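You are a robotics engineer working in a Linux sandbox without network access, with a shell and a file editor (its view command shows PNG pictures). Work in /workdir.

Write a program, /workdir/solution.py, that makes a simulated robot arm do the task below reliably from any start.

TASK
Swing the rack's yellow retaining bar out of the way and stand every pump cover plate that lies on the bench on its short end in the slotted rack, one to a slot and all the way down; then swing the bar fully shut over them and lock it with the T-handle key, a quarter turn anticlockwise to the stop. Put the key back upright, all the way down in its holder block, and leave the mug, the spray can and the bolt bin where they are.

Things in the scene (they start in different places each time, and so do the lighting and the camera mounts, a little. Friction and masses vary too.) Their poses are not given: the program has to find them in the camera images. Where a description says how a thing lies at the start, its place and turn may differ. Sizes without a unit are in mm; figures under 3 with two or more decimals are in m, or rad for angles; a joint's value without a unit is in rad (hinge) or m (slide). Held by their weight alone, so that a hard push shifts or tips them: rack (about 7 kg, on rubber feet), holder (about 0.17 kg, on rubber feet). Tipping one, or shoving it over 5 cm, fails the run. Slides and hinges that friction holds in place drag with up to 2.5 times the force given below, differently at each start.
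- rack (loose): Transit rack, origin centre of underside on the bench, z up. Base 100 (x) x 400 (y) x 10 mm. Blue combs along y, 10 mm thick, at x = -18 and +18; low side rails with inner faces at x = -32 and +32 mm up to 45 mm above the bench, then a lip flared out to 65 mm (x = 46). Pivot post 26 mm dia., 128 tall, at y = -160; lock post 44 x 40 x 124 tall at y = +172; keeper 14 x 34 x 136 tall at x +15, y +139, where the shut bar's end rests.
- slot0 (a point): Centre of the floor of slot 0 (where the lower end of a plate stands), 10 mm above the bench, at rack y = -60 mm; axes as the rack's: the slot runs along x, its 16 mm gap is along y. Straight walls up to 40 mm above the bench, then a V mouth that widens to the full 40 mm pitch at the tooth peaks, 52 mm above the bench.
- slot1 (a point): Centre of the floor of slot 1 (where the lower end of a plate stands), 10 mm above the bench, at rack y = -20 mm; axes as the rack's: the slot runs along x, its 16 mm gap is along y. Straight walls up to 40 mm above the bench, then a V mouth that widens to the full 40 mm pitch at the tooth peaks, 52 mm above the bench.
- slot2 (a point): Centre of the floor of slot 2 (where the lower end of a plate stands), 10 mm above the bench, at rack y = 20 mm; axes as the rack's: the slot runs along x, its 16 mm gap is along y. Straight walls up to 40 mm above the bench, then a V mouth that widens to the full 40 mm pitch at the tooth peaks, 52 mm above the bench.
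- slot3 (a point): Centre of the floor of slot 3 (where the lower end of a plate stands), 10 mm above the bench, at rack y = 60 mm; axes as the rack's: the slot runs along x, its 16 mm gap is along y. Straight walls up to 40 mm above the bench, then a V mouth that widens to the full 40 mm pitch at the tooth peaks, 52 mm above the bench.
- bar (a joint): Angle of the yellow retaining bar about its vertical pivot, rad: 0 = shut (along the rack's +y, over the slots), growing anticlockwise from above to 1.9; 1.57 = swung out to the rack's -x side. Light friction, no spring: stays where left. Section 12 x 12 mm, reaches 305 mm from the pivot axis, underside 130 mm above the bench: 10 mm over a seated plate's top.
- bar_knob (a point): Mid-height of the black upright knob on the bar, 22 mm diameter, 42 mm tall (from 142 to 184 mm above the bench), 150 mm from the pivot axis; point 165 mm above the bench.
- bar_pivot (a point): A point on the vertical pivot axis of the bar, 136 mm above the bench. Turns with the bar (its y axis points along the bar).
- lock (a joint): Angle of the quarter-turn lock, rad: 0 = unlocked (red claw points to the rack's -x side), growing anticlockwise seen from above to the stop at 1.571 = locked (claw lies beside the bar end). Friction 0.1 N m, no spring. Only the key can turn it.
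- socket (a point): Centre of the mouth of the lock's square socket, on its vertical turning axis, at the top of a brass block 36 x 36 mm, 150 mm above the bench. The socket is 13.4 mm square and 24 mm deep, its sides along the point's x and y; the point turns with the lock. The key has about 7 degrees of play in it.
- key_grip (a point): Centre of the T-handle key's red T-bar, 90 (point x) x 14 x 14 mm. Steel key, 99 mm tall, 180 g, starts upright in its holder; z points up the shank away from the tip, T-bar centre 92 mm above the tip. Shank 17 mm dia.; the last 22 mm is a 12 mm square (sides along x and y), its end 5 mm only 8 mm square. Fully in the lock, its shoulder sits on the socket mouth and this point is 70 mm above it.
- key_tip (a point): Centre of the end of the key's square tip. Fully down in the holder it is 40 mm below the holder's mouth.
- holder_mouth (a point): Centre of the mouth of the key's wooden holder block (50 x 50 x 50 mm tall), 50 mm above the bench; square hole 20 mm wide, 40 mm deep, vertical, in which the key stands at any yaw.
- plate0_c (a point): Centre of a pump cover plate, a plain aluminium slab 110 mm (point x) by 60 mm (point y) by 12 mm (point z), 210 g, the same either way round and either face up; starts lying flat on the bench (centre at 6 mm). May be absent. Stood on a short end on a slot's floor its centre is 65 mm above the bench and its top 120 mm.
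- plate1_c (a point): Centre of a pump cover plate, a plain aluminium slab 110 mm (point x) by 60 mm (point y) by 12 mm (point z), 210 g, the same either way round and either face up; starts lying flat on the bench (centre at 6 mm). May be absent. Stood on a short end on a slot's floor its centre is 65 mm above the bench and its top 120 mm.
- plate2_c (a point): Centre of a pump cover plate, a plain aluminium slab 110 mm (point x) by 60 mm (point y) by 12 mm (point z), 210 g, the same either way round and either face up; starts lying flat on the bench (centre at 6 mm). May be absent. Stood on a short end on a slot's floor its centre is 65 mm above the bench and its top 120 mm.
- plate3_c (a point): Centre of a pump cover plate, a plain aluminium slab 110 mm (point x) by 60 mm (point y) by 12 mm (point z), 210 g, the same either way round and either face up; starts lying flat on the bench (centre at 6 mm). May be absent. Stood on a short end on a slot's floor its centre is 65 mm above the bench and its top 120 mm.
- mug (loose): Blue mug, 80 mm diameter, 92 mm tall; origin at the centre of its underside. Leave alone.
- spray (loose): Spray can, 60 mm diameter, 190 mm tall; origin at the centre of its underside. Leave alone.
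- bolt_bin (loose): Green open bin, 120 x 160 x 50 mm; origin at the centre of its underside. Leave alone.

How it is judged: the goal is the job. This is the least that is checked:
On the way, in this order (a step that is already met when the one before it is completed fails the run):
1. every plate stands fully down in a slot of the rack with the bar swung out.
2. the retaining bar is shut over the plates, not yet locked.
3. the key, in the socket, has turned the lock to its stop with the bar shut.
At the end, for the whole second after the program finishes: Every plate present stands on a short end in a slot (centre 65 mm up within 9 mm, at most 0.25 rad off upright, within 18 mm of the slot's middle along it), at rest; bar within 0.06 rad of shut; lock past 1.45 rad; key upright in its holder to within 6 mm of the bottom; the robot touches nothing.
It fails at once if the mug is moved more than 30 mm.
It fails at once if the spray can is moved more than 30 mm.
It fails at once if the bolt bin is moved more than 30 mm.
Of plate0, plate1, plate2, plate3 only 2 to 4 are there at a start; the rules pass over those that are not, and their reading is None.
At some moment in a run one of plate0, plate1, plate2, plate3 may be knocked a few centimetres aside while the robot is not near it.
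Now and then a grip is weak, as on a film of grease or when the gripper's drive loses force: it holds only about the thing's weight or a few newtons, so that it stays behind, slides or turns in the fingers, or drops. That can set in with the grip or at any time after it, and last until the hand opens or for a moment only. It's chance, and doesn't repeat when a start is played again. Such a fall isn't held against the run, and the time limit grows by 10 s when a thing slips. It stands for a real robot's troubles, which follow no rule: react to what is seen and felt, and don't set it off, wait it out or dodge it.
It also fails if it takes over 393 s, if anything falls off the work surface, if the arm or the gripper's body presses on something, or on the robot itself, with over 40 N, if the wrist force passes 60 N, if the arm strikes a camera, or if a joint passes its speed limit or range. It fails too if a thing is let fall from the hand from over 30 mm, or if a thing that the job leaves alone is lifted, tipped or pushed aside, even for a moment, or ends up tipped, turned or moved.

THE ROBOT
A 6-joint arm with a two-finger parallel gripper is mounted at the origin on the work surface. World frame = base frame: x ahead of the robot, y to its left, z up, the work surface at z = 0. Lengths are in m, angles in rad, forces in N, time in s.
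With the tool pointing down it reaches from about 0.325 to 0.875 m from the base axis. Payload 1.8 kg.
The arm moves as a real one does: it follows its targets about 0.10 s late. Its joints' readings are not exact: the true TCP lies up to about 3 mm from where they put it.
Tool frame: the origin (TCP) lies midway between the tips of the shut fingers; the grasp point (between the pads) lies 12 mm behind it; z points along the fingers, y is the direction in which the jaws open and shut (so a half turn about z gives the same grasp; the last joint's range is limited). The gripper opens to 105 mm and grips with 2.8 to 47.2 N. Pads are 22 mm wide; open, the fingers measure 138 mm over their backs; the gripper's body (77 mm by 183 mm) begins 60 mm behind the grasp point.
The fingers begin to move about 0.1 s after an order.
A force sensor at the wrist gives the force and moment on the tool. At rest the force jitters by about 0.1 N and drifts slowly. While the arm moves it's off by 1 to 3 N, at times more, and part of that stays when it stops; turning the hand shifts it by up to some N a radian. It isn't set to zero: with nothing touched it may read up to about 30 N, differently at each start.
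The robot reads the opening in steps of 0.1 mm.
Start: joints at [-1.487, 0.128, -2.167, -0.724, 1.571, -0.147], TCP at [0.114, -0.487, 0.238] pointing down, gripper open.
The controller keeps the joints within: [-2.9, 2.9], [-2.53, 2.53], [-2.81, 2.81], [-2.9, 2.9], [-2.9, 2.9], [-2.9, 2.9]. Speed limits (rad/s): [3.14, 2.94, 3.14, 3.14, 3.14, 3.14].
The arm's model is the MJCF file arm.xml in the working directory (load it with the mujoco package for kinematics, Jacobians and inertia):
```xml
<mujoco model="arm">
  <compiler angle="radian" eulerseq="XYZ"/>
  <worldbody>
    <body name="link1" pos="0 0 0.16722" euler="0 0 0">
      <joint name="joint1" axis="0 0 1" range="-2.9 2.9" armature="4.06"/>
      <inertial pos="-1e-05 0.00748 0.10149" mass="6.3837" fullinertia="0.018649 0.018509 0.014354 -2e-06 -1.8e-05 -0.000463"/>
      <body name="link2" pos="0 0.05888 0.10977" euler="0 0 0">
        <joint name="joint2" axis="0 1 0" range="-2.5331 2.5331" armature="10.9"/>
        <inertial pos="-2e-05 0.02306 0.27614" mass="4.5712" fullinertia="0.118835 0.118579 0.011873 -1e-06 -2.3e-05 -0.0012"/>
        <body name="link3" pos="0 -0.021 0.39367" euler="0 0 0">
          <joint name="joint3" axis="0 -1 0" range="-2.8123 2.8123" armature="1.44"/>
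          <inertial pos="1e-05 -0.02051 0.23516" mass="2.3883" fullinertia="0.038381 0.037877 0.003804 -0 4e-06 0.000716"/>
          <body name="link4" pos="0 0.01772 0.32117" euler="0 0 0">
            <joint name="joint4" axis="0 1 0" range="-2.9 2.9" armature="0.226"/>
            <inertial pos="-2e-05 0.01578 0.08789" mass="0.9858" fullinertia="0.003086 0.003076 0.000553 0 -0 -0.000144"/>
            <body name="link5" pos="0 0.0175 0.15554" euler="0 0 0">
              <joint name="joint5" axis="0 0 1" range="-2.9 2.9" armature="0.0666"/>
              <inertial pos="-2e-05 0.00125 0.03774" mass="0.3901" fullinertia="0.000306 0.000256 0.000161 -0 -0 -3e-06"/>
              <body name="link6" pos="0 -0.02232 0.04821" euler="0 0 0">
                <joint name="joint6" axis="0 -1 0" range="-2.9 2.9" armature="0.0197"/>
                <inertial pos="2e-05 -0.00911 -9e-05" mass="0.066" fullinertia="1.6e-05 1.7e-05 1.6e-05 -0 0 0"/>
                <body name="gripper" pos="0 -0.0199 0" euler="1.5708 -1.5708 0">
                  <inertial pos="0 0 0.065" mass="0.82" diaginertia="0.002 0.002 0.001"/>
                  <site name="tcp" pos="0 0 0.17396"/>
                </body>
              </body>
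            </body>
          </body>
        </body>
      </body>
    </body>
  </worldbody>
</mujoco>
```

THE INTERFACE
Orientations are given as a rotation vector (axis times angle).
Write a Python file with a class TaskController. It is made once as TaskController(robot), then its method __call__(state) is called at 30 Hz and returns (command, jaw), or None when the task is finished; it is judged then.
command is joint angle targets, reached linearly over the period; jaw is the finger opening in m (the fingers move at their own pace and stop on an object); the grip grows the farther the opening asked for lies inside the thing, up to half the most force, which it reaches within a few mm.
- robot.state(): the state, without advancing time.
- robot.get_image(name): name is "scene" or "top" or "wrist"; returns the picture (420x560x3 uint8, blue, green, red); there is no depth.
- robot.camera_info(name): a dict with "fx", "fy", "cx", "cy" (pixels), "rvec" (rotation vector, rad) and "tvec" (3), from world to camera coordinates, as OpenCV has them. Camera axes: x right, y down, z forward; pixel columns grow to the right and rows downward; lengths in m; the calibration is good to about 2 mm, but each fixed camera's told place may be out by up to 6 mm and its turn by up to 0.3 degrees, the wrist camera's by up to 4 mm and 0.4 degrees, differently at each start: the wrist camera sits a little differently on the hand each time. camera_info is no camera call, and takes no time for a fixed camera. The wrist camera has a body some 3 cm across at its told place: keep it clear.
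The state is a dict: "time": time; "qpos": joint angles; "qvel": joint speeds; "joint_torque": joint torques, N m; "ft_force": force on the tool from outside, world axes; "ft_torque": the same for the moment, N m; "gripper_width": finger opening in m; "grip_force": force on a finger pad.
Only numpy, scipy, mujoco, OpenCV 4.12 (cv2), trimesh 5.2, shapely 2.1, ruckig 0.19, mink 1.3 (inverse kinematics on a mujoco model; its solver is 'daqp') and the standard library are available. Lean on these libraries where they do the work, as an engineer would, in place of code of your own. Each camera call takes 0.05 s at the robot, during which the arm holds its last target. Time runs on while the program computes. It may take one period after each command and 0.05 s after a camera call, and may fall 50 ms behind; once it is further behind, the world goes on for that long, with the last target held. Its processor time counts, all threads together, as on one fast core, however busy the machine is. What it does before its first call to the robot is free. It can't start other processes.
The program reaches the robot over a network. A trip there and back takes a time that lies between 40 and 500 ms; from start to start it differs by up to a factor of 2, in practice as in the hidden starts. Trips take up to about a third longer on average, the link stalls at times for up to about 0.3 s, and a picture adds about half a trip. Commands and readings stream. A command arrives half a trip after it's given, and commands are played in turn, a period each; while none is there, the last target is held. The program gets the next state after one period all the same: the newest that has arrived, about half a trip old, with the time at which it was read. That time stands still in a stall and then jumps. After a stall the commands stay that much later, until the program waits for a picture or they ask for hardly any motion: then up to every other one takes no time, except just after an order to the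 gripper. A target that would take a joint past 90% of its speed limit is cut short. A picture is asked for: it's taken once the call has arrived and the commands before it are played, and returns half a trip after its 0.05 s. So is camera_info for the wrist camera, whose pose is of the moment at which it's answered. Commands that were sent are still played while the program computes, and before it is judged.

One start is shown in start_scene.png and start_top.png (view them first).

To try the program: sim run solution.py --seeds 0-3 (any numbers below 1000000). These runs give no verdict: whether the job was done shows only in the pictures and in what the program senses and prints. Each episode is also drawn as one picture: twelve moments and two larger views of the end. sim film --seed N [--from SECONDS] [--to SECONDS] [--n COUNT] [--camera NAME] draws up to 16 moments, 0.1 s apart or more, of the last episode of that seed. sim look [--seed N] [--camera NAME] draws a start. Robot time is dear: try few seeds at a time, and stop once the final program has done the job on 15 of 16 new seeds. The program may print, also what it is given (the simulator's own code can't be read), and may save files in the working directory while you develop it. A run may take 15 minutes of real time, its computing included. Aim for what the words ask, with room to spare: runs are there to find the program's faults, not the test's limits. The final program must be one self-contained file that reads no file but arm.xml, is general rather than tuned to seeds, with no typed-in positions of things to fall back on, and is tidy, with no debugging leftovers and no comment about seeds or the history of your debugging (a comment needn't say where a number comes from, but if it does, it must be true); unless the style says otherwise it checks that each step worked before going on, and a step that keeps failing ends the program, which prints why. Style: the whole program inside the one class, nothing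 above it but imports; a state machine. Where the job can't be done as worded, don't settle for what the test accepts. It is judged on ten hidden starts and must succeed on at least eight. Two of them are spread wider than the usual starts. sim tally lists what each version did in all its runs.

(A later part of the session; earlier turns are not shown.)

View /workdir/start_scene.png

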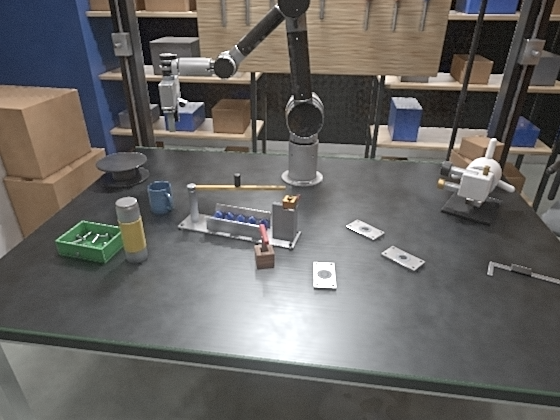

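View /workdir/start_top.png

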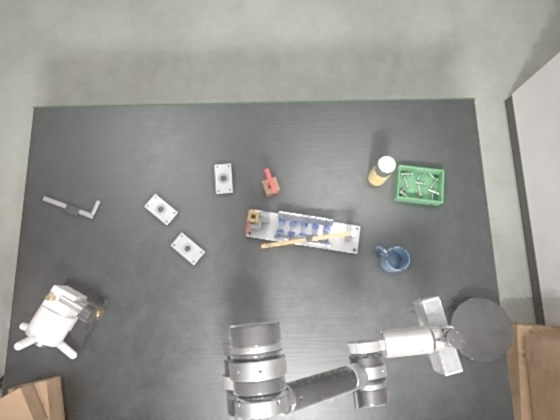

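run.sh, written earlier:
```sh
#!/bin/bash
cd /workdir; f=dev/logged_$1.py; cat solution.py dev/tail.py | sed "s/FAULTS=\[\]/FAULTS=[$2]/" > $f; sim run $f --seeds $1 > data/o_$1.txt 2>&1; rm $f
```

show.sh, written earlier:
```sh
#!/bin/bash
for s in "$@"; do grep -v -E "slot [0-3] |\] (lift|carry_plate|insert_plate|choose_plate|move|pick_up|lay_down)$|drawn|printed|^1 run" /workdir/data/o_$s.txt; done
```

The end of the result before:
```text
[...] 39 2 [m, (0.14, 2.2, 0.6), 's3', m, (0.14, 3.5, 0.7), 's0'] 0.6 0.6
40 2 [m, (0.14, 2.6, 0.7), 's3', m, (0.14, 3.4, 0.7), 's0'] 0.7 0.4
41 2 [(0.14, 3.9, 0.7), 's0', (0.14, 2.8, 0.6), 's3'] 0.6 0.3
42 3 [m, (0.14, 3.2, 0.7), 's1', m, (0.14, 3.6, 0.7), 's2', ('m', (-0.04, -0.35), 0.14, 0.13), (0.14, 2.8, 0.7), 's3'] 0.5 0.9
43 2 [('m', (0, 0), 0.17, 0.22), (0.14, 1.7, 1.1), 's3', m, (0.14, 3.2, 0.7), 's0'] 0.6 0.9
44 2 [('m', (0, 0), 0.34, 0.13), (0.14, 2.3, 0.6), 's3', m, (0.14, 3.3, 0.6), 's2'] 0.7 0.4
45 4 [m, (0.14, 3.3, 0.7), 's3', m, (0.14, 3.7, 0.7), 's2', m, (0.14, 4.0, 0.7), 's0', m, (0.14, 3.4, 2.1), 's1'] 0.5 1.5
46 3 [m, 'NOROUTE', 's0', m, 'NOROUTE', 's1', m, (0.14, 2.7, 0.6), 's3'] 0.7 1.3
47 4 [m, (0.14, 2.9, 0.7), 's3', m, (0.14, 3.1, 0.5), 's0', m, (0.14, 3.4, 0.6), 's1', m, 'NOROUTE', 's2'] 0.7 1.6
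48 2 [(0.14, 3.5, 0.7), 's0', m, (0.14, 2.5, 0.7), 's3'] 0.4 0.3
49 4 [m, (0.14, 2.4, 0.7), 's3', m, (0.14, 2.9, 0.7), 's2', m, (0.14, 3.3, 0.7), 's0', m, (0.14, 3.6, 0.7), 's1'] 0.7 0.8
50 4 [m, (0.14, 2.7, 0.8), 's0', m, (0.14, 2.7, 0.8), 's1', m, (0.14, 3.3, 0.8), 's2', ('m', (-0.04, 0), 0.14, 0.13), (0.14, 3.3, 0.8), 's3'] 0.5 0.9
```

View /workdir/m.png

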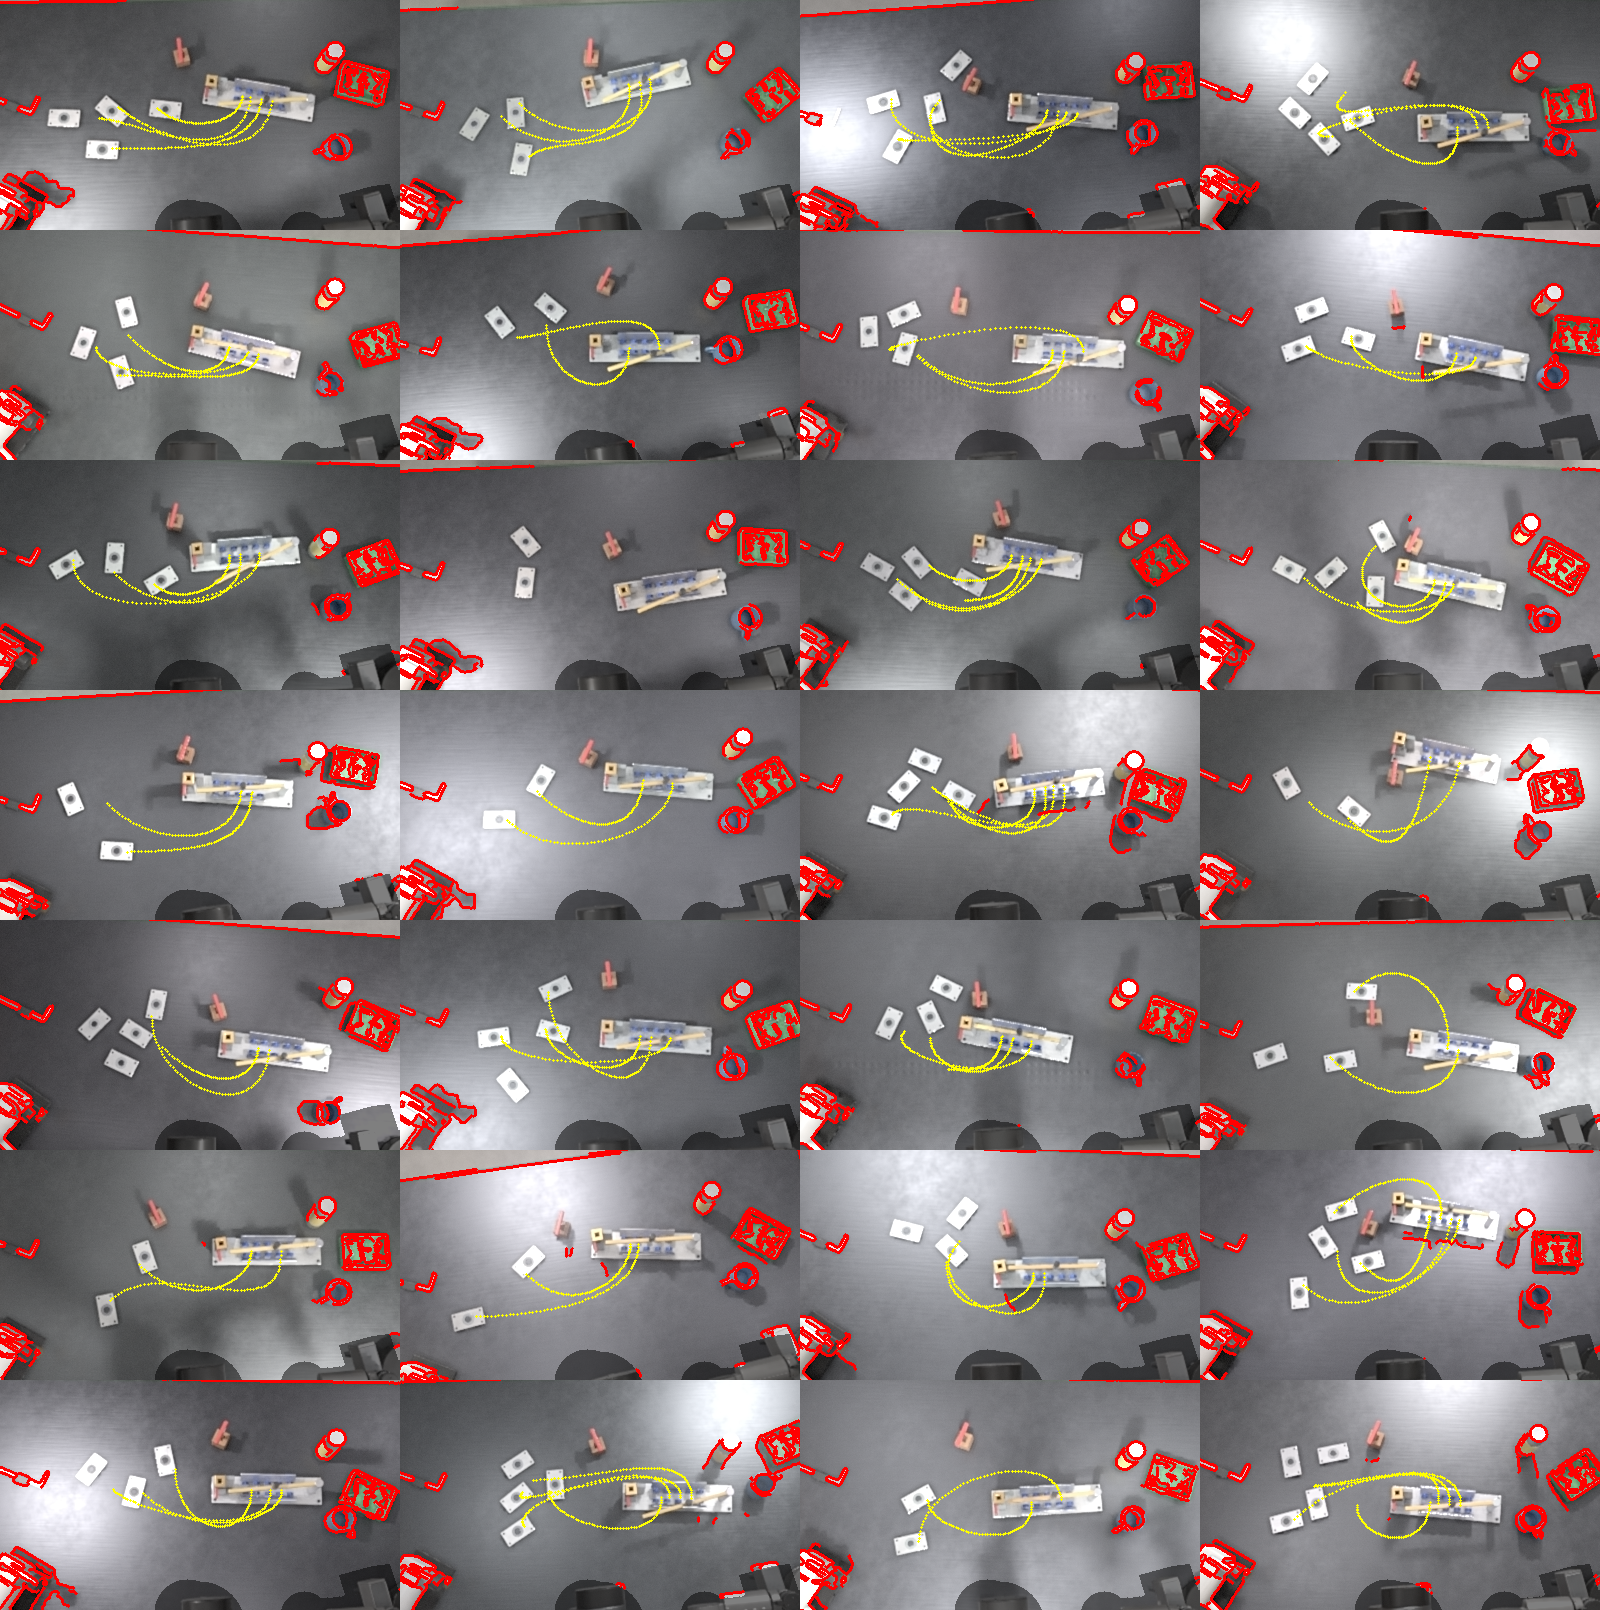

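```bash
cd /workdir && wc -l solution.py && sed -n 1,520p solution.py
```

```bash
cd /workdir && sed -n 520,900p solution.py
```

```bash
cd /workdir && sed -n 900,1400p solution.py; cat dev/run.sh dev/show.sh dev/tail.py; sim tally
```

```text
1455 solution.py
import collections
import itertools

import cv2
import mink
import mujoco
import numpy as np
import ruckig
from scipy.interpolate import BPoly
from scipy.optimize import least_squares
from scipy.spatial.transform import Rotation


class TaskController:
    """Racks the cover plates, shuts and locks the bar, and puts the key back.

    A state machine: each state_* method is a generator that yields once per control period and
    returns the name of the next state. Poses are 4x4 transforms; units are m, rad, N and s.
    """

    DT = 1 / 30
    TRAVEL_Z = .215             # TCP height that clears the knob and the spray can
    STAND_TILT = 1.01           # what is gripped at this tilt stands upright with the hand 32 degrees off vertical
    STAND_OFFSET = .038         # from a plate's centre to that grip
    HOVER = .080                # above its seat, a plate clears the rack's lips
    SLOT_Y = (-.060, -.020, .020, .060)
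    KEY_LENGTH = .092           # from the centre of the T-bar to the tip
    KEY_IN_HOLDER, KEY_IN_SOCKET = .102, .220   # heights of that centre
    PAD = (-.008, 0, -.008)     # in the tool frame: the point about which a held plate pivots
    BAR_OPEN = 1.57
    LOCKED = 1.571

    # Something that lies flat and is gripped across its y axis: half sizes, finger opening, and the
    # (side, offset) of the grips to stand it up and to move it. A fallen key is gripped by the ends of
    # its T-bar, so its frame is that of a plate with the T-bar at the grip and the tip toward +x.
    Flat = collections.namedtuple("Flat", "name half opening standing moving")
    PLATE = Flat("plate", (.055, .030, .006), .076, ((1, STAND_OFFSET), (-1, STAND_OFFSET)),
                 tuple((side, offset) for offset in (0, .02, -.02, .04, -.04) for side in (1, -1)))
    FALLEN_KEY = Flat("key", (.055, .045, .006), .105, ((1, STAND_OFFSET),), ((1, STAND_OFFSET), (-1, -STAND_OFFSET)))

    # A rectangle sought in the pictures. polarity: 1 if its channel is stronger inside, -1 if weaker,
    # 0 if either; depth: how far its sides share that colour; hidden: half the covered middle of its y sides;
    # circles: (x, y, radius) of round marks that are sought in place of the rectangle.
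    Face = collections.namedtuple("Face", "centre half channel polarity depth hidden circles", defaults=(0, 0, ()))
    PLATE_FACE = Face((0, 0, .006), (.055, .030), "grey", 1)
    HELD_FACE = Face((0, 0, .006), (.055, .030), "grey", 0)
    PLATE_MARKS = Face((0, 0, .006), None, "grey", -1, circles=(
        (0, 0, .0115), (.046, .021, .004), (.046, -.021, .004), (-.046, .021, .004), (-.046, -.021, .004)))
    END_FACE = Face((0, 0, .110), (.030, .006), "grey", 0)
    BASE_FACE = Face((0, 0, .010), (.050, .200), "grey", 1, hidden=.14)
    BRASS_FACE = Face((0, 0, 0), (.018, .018), "yellow", 1, .024)
    SOCKET_FACE = Face((0, 0, 0), (.0076, .0076), "grey", -1)
    CLAW_FACE = Face((-.037, .013, -.008), (.018, .005), "red", 1, .012)
    BAR_FACE = Face((0, .1625, .005), (.0057, .1425), "yellow", 1, .010)
    HANDLE_FACE = Face((0, 0, .005), (.0448, .0068), "red", 1, .010)
    SHANK_FACE = Face((.003, 0, .0025), (.029, .0085), "grey", 0)
    HOLDER_FACE = Face((0, 0, .050), (.025, .025), "wood", 1, .050)
    HOLE_FACE = Face((0, 0, .050), (.010, .010), "grey", -1)

    # Capsules around the arm: body, from, to, radius.
    LINKS = (("link1", (0, 0, -.10), (0, 0, .11), .085), ("link2", (0, -.13, 0), (0, .05, 0), .085),
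             ("link2", (0, .03, 0), (0, .03, .39), .060), ("link3", (0, -.06, 0), (0, .07, 0), .080),
             ("link3", (0, -.02, 0), (0, -.02, .32), .050), ("link4", (0, -.05, 0), (0, .03, 0), .050),
             ("link4", (0, .0175, 0), (0, .0175, .19), .042), ("link5", (0, -.02, .048), (0, .035, .048), .040))
    # Boxes as centre and half sizes: the gripper's body in the tool frame, the rack in its own.
    BODY = ((0, 0, -.123), (.0385, .0915, .051))
    RACK = (((0, 0, .005), (.050, .200, .005)), ((0, 0, .0325), (.048, .105, .0325)),
            ((0, -.160, .074), (.015, .015, .074)), ((0, .172, .075), (.022, .020, .075)),
            ((.015, .139, .068), (.007, .017, .068)), ((-.034, .185, .136), (.018, .007, .007)))

    def __init__(self, robot):
        cv2.setNumThreads(1)
        self.robot = robot
        self.model = mujoco.MjModel.from_xml_path("arm.xml")
        self.data = mujoco.MjData(self.model)
        self.config = mink.Configuration(self.model)
        self.task = mink.FrameTask("tcp", "site", 1.0, 0.3, lm_damping=0.05)
        self.limits = [mink.ConfigurationLimit(self.model)]

        self.state = self.q = self.home = None
        self.jaw = .105
        self.trips = [.3]
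        self.cameras = {}
        self.joint_offset = np.zeros(6)
        self.hand_eye = None
        self.top_shift = np.eye(4)

        self.top = self.clutter = None
        self.rack = self.holder = self.key = None
        self.bar = self.lock = 0.
        self.lying = []             # poses of the plates on the bench
        self.seated = set()         # slots with a plate in them
        self.total = 0
        self.kind = self.PLATE      # the flat thing in hand or about to be, its place and its grasp
        self.place = self.grasp = None
        self.slot = None
        self.held = None            # pose of the held thing in the tool frame, and its half sizes
        self.held_half = None
        self.key_seen = None        # where the wrist camera first saw the held key

        self.tries = {}
        self.phase = "survey"
        self.steps = self.state_survey()

    # ------------------------------------------------------------------ state machine

    def __call__(self, state):
        self.state = state
        if self.q is None:
            self.q = self.home = np.array(state["qpos"])
        while self.phase not in ("done", "failed"):
            try:
                next(self.steps)
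                return self.q, self.jaw
            except StopIteration as result:
                self.phase = result.value
                self.say(self.phase)
                if self.phase != "done":
                    self.steps = getattr(self, "state_" + self.phase)()
            except RuntimeError as reason:
                self.say(f"giving up in {self.phase}: {reason}")
                self.phase = "failed"
        return None

    def say(self, text):
        print(f"[{self.state['time']:5.1f} s] {text}")

    def retry(self, reason, phase, limit=3):
        """Counts a setback and names the state that deals with it; too many end the program."""
        self.tries[reason] = self.tries.get(reason, 0) + 1
        if self.tries[reason] > limit:
            raise RuntimeError(f"{reason}, {self.tries[reason]} times")
        self.say(reason)
        return phase

    # ------------------------------------------------------------------ states: the scene

    def state_survey(self):
        """Finds the rack, the key and the plates roughly, from above."""
        self.top = yield from self.look("top")
        yield from self.look("wrist")
        self.rack = self.find_rack(self.top)
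        keys = self.find_rectangles(self.top, self.HANDLE_FACE, .108, (.5, 0), .55, .0035, .45)
        if self.rack is None or not keys:
            return self.retry("the rack or the key is not in sight", "survey")
        self.key = self.pose(*keys[0][1:3], self.KEY_IN_HOLDER, keys[0][3])
        self.holder = self.pose(*keys[0][1:3])
        self.measure_bar(self.top)
        self.update_plates(self.top)
        self.clutter = self.find_clutter(self.top)
        return "calibrate"

    def state_calibrate(self):
        """Views the rack from several sides and solves for it, the camera mounts and the joint offsets."""
        yaw = self.heading(self.rack)
        middle, socket = self.apply(self.rack, [(0, 0, .05), (0, .172, .15)])
        views = [(middle, yaw - 1.57, .34, -.52), (socket, yaw - 1.57, .23, 0), (middle, yaw, .43, 0),
                 (self.key[:3, 3], self.azimuth(self.key), .28, 0), (socket, yaw + 1.57, .23, 0),
                 (middle, yaw + 1.57, .34, -.52)]
        if self.lying:
            nearest = min(self.lying, key=lambda T: abs(self.radius(T) - .55))
            views.insert(4, (nearest[:3, 3], self.azimuth(nearest) + 1.57, .40, .5))
        shots = []
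        for view in views:
            T = self.aim(*view)
            if self.reach(T) is not None:
                yield from self.travel(T)
                shots.append((yield from self.look()))
        if not self.calibrate(shots):
            return self.retry("the pictures of the rack do not agree", "survey", 1)
        return "open_bar"

    # ------------------------------------------------------------------ states: the bar

    def state_open_bar(self):
        yield from self.swing_bar(self.BAR_OPEN)
        self.measure_bar((yield from self.look()))
        if self.bar < self.BAR_OPEN - .12:
            return self.retry("the bar did not swing out", "open_bar")
        return "choose_plate"

    def state_shut_bar(self):
        yield from self.swing_bar(-.015)
        yield from self.view_lock(self.heading(self.rack) - 1.57)
        if self.bar > .012:
            return self.retry("the bar did not shut", "shut_bar")
        return "pick_key"

    def swing_bar(self, goal):
        """Leads the knob round between nearly shut fingers."""
        def at(angle, z=.157):
            return self.pivot(angle) @ self.tool((0, .150, z - .136), -np.pi / 2)

        self.jaw = .05
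        yield from self.travel(at(self.bar, self.TRAVEL_Z))
        self.measure_bar((yield from self.look()))
        start = self.bar
        yield from self.line(at(start, .20), .15)
        if (yield from self.line(at(start), .08, force=10, lead=.02)):
            width = yield from self.grip(.010)
            if width > .018:
                self.jaw = width + .002
                yield from self.settle(.3)
                slow = min(start, goal + .06) if goal < start else goal
                if (yield from self.follow(lambda u: at(start + u * (slow - start)), .10, force=15)) and goal < start:
                    yield from self.follow(lambda u: at(slow + u * (goal - slow)), .03, force=6, lead=.003)
        yield from self.let_go(.05)

    def view_lock(self, yaw):
        yield from self.travel(self.aim(self.socket()[:3, 3], yaw, .24))
        shot = yield from self.look()
        self.measure_lock(shot)
        self.measure_bar(shot)

    # ------------------------------------------------------------------ states: the plates

    def state_choose_plate(self):
        """Accounts for every plate and chooses the next one; if need be, with the arm out of the picture."""
        self.update_plates((yield from self.look("top")))
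        if not self.lying or len(self.lying) + len(self.seated) < self.total:
            yield from self.park()
            self.update_plates((yield from self.look("top")))
        if len(self.lying) + len(self.seated) < self.total:
            return self.retry("a plate is neither flat on the bench nor in a slot", "search_plate", 3)
        if not self.lying:
            return "shut_bar"
        return self.choose_grasp(sorted(self.lying, key=lambda T: self.distance(T, self.rack)))

    def state_search_plate(self):
        """Looks for a plate that has fallen into a slot or come to lie askew."""
        yield from self.view_slots()
        if len(self.lying) + len(self.seated) >= self.total:
            return "choose_plate"
        yaw = self.heading(self.rack)
        middle, end = self.apply(self.rack, [(0, 0, .05), (0, .2, .05)])
        views = [(end, yaw, .38, 0), (middle, yaw, .34, 0), (middle, yaw - 1.57, .34, -.52),
                 (middle, yaw + 1.57, .34, -.52)]
        if self.place is not None:
            views.insert(0, (self.place[:3, 3], self.azimuth(self.place), .40, 0))
        self.jaw = .105
        for view in views:
            yield from self.travel(self.aim(*view))
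            shot = yield from self.look()
            self.remember(self.find_plates(shot, view[0][:2], .35, .0025, .8))
            for plate in self.find_askew_plates(shot):
                yield from self.travel(self.aim(plate[:3, 3], view[1], .34, view[3]) @ self.pose(0, .06))
                plate, share = self.fit_askew_plate([shot, (yield from self.look())], plate)
                if share > .6 and not self.is_flat(plate):
                    self.lying = [T for T in self.lying if self.distance(T, plate) > .02]
                    return self.choose_grasp([plate])
            if len(self.lying) + len(self.seated) >= self.total:
                return self.choose_grasp(self.lying)
        return "choose_plate"

    def state_stand_plate(self):
        """Turns the plate upright just above the place where it lay."""
        here = self.fk(self.q)
        yaw, tilt = self.attitude(here)
        world = self.world(self.jaw + .008, self.lying, -.002, loaded=True)

        def at(u):
            height = here[2, 3] + (top - here[2, 3]) * np.sin(u * np.pi / 2)
            return self.tool((*here[:2, 3], height), yaw, tilt - u * np.pi / 2)

        for top in (.14, .18, .23):
            if self.is_clear(world, [at(u) for u in np.linspace(0, 1, 12)]):
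                yield from self.follow(at, .18)
                break
        else:
            yield from self.rise()
        slip = yield from self.check_held()
        if slip is None:
            return "dropped"
        return self.retry("the plate slipped while being stood up", "carry_plate", 6) if slip > .008 else "carry_plate"

    def state_carry_plate(self):
        """Carries the plate low and clear of other things to just above a free slot."""
        plan = self.plan_slot()
        if plan is None:
            return self.retry("no slot can be reached with this grip", "lay_down")
        self.slot, target = plan
        route = self.plan_route(self.raised(target, self.HOVER))
        if route is None:
            yield from self.rise()
            yield from self.travel(self.raised(target, .125), .8)
            arrived = True
        else:
            arrived = yield from self.follow(route, .22, force=12)
        slip = yield from self.check_held()
        if slip is None:
            return "dropped"
        if slip > .008 or not arrived:
            yield from self.rise()
            return self.retry("the plate slipped or touched something on the way", "carry_plate", 4)
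        return "insert_plate"

    def state_insert_plate(self):
        target = self.seat(self.slot, np.sign(self.rack[:2, 1] @ self.fk(self.q)[:2, 0]))
        for height, speed, force, lead in ((.060, .06, 8, None), (.030, .04, 12, .010), (0, .03, 10, .004)):
            if not (yield from self.line(self.raised(target, height), speed, force=force, lead=lead)):
                break
        if not self.is_empty() and self.tcp()[2, 3] > target[2, 3] + .022:
            yield from self.line(self.raised(target, self.HOVER), .06)
            if (yield from self.check_held()) is None:
                return "dropped"
            return self.retry("the plate jammed above the slot's floor", "insert_plate", 4)
        yield from self.let_go(.080)
        yield from self.view_slots({self.slot})
        if self.slot not in self.seated:
            return self.retry("the plate is not seen standing in its slot", "choose_plate")
        self.tries.clear()
        return "choose_plate"

    def view_slots(self, expected=frozenset()):
        """Sees which slots hold a plate that is all the way down; in doubt, from more than one place."""
        yaw = self.heading(self.rack)
        yaw += np.copysign(np.pi / 2, self.wrap(self.heading(self.fk(self.q)) - yaw))
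        expected, seen = expected | self.seated, set()
        for x, y in ((0, 0), (.04, .04), (-.04, -.04)):
            yield from self.travel(self.aim(self.apply(self.rack, (x, y, .12)), yaw, .26))
            shot = yield from self.look()
            seen |= {slot for slot in range(len(self.SLOT_Y)) if self.is_seated(shot, slot)}
            if seen >= expected:
                break
        self.seated = seen

    # ------------------------------------------------------------------ states: a plate or the key, lying flat

    def state_pick_up(self):
        """Takes a close look at the chosen thing and grips it."""
        self.jaw = self.kind.opening
        yield from self.travel(self.approach(self.place, self.grasp)[0])
        self.lying = [T for T in self.lying if T is not self.place]
        if self.kind is self.PLATE and self.is_flat(self.place):
            found = self.find_plates((yield from self.look()), self.place[:2, 3], .16, .002, .6)
            plate = min(found, key=lambda T: self.distance(T, self.place), default=None)
            if plate is None:
                yield from self.rise()
                return self.retry("no plate lies flat where one was seen", "search_plate")
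            self.remember([T for T in found if T is not plate])
            plate = plate @ self.pose(yaw=0 if plate[:2, 0] @ self.place[:2, 0] > 0 else np.pi)
            if self.distance(plate, self.place) > .02 or not self.can_grasp(plate, self.grasp, -.002):
                self.remember([plate])
                yield from self.rise()
                return self.retry("the plate is not quite where it was seen", self.choose_grasp(self.lying), 6)
            self.place = plate

        _, above, target = self.approach(self.place, self.grasp)
        if (yield from self.line(above, .22, force=12)):
            if not (yield from self.line(target, .04, force=8, lead=.005)):
                yield from self.line(self.raised(self.tcp(), .0015), .03)
            if (self.distance(self.tcp(), target, 3) < .005
                    and (yield from self.grip_firmly(2 * self.kind.half[1], .002))):
                self.take(self.place, self.kind.half)
                return "lift"
        if self.kind is self.PLATE:
            self.lying.append(self.place)
        yield from self.let_go(self.kind.opening)
        return self.retry(f"no firm grip on the {self.kind.name}", self.start_over(), 6)

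    def state_lift(self):
        """Lifts the thing clear of the bench and makes sure that it came along unturned."""
        yield from self.line(self.raised(self.fk(self.q), .024), .10)
        slip = yield from self.check_held()
        if slip is None:
            return "dropped"
        if not self.is_flat(self.place):
            return "move"
        if slip > .008 or not self.is_firm():
            return self.retry(f"the grip on the {self.kind.name} is weak", "lay_down", 6)
        if self.grasp not in self.standing_grasps():
            return "move"
        return "stand_plate" if self.kind is self.PLATE else "stand_key"

    def state_move(self):
        """Takes the thing to where it can be gripped for standing up."""
        self.place, path = self.plan_new_place()
        for T in path:
            yield from self.line(T, .22)
        if (yield from self.check_held()) is None:
            return "dropped"
        return self.retry(f"the {self.kind.name} has to be laid down and gripped anew", "lay_down", 5)

    def state_lay_down(self):
        """Puts the held thing flat on its place; if it hangs, lands its low end and lets it pivot."""
        target = self.approach(self.place, self.grasp)[2]
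        if self.distance(self.fk(self.q), target) > .03 or self.fk(self.q)[2, 3] > .15:
            yield from self.rise()
            yield from self.travel(self.raised(target, self.TRAVEL_Z), 1.1)
            if (yield from self.check_held()) is None:
                return "dropped"
        turned = np.linalg.inv(self.place) @ target @ self.held
        sag = np.arctan2(-turned[2, 0], turned[0, 0])
        hinge = self.place @ self.pose(np.copysign(.055, sag), 0, -.006)
        pad = self.apply(np.linalg.inv(hinge) @ self.place @ np.linalg.inv(self.held), self.PAD)

        def at(u):
            T = target.copy()
            T[:3, 3] = self.apply(hinge @ self.pose(pitch=(1 - u) * sag), pad) - target[:3, :3] @ self.PAD
            T[2, 3] = max(T[2, 3], target[2, 3]) + .001
            return T

        if (yield from self.line(self.raised(at(0), .010), .12, force=8)):
            yield from self.line(at(0), .04, force=8, lead=.005)
        if abs(sag) > .06 and not self.is_empty():
            yield from self.follow(at, .05, force=20, lead=.008)
        if self.kind is self.PLATE:
            self.lying.append(self.place)
        yield from self.let_go(self.kind.opening)
        return self.start_over()

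    def state_dropped(self):
        yield from self.let_go(self.jaw + .025 if self.jaw < .08 else .105)
        return self.retry(f"the {self.kind.name} left the fingers", self.start_over(), 6)

    def start_over(self):
        return "choose_plate" if self.kind is self.PLATE else "find_key"

    def check_held(self):
        """Measures a plate in the fingers. Returns how far its ends have moved, or None if the hand is empty."""
        shot = yield from self.look()
        if self.is_empty():
            return None
        before = self.held
        if self.kind is self.PLATE:
            self.held = self.find_held_plate(shot)
        ends = [(-.055, 0, 0), (.055, 0, 0)]
        return np.linalg.norm(self.apply(before, ends) - self.apply(self.held, ends), axis=1).max()

    # ------------------------------------------------------------------ states: the key

    def state_pick_key(self):
        """Measures the standing key and draws it out of its hole by the middle of its T-bar."""
        self.kind = self.FALLEN_KEY
        if not (yield from self.view_key()):
            return self.retry("the key is not standing where it was", "find_key")
        key, self.key = self.key, None
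        world = self.world(.04, [], -.003)
        grips = [self.tool(key[:3, 3], self.heading(key), tilt) @ self.pose(z=.005) for tilt in (0, .25, -.25, .45, -.45)]
        target = next((T for T in grips if self.is_clear(world, [T, self.raised(T, .05)])), None)
        if target is None:
            raise RuntimeError("there is no room to grip the key")
        self.jaw = .04
        yield from self.line(self.raised(target, .03), .2)
        if (yield from self.line(target, .06, force=8, lead=.015)) and (yield from self.grip_firmly(.014, .003)):
            self.take(key, (.012, .012, self.KEY_LENGTH))
            self.track_key((yield from self.look()))
            in_socket = self.distance(key, self.socket()) < .03
            yield from self.draw_key(.022 if in_socket else .008)
            if in_socket:
                self.measure_lock((yield from self.view_with_key(self.socket()[:3, 3], self.heading(key))))
            if self.is_empty():
                return "dropped"
            return "stow_key" if self.is_locked() else "insert_key"
        self.key = key
        yield from self.let_go(.04)
        return self.retry("no firm grip on the key", "pick_key", 4)

    def state_insert_key(self):
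        socket = self.socket()
        yaw = self.nearest_yaw(socket, self.heading(socket) + .8, np.pi / 2) - .8
        key = self.pose(*socket[:2, 3], self.KEY_IN_SOCKET + .001, yaw)
        yield from self.rise(.26)
        if self.is_empty():
            return "dropped"
        if (yield from self.seat_key(key, .021, .0016)):
            return "turn_key"
        return "dropped" if self.is_empty() else self.retry("the key did not enter the socket", "stow_key")

    def state_turn_key(self):
        """Turns through the play and against the stop, backs off into the play and draws the key."""
        start, socket, free = self.fk(self.q), self.socket(), self.state["ft_torque"][2]
        turn = self.LOCKED - self.lock

        def at(angle):
            return socket @ self.pose(yaw=angle) @ np.linalg.inv(socket) @ start

        def stopped():
            return free - self.state["ft_torque"][2] > .6 or not self.is_firm()

        if (yield from self.follow(lambda u: at(u * (turn + .1)), .10, force=25, until=stopped)):
            yield from self.follow(lambda u: at(turn + .1 + u * .25), .02, force=25, until=stopped)
        if self.is_empty() or not self.is_firm():
            self.key = self.pose(*socket[:2, 3], self.KEY_IN_SOCKET, self.heading(self.tcp()))
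            yield from self.let_go(.05)
            yield from self.rise(.26)
            return self.retry("the grip on the key gave way", "pick_key")
        end = self.wrap(self.heading(self.fk(self.q)) - self.heading(start))
        self.say(f"turned {end - turn:.3f} torque {self.state['ft_torque'][2] - free:.2f}")
        yield from self.follow(lambda u: at(end + u * (min(turn + .1, end - .1) - end)), .06)
        yield from self.draw_key(.022)
        return "dropped" if self.is_empty() else "stow_key"

    def state_stow_key(self):
        yaw = self.nearest_yaw(self.holder, self.heading(self.fk(self.q)), np.pi)
        shot = yield from self.view_with_key(self.apply(self.holder, (0, 0, .05)), yaw)
        if self.is_empty():
            return "dropped"
        self.measure_holder([shot])
        return (yield from self.put_key_in_holder(yaw))

    def state_stand_key(self):
        """Turns the key that had fallen upright and stands it in its holder."""
        self.held = self.held @ self.pose(-self.STAND_OFFSET, 0, .0025, np.pi / 2, 0, -np.pi / 2)
        self.held_half = (.045, .012, self.KEY_LENGTH)
        yield from self.rise()
        return (yield from self.put_key_in_holder(self.heading(self.fk(self.q) @ self.held)))

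    def state_check_key(self):
        """The job is done when the lock is at its stop and the key stands all the way down in its holder."""
        yield from self.view_lock(self.heading(self.rack) + np.copysign(1.57, self.heading(self.fk(self.q))))
        if self.bar > .03:
            raise RuntimeError("the bar has come open")
        if not self.is_locked():
            return self.retry("the lock is not at its stop", "pick_key", 4)
        if not (yield from self.view_key()):
            return self.retry("the key is not standing where it was", "find_key")
        if self.key[2, 3] > self.KEY_IN_HOLDER + .004:
            return self.retry("the key is not all the way down", "pick_key")
        if self.distance(self.key, self.holder) > .006 and "the key leans" not in self.tries and self.state["time"] < 330:
```

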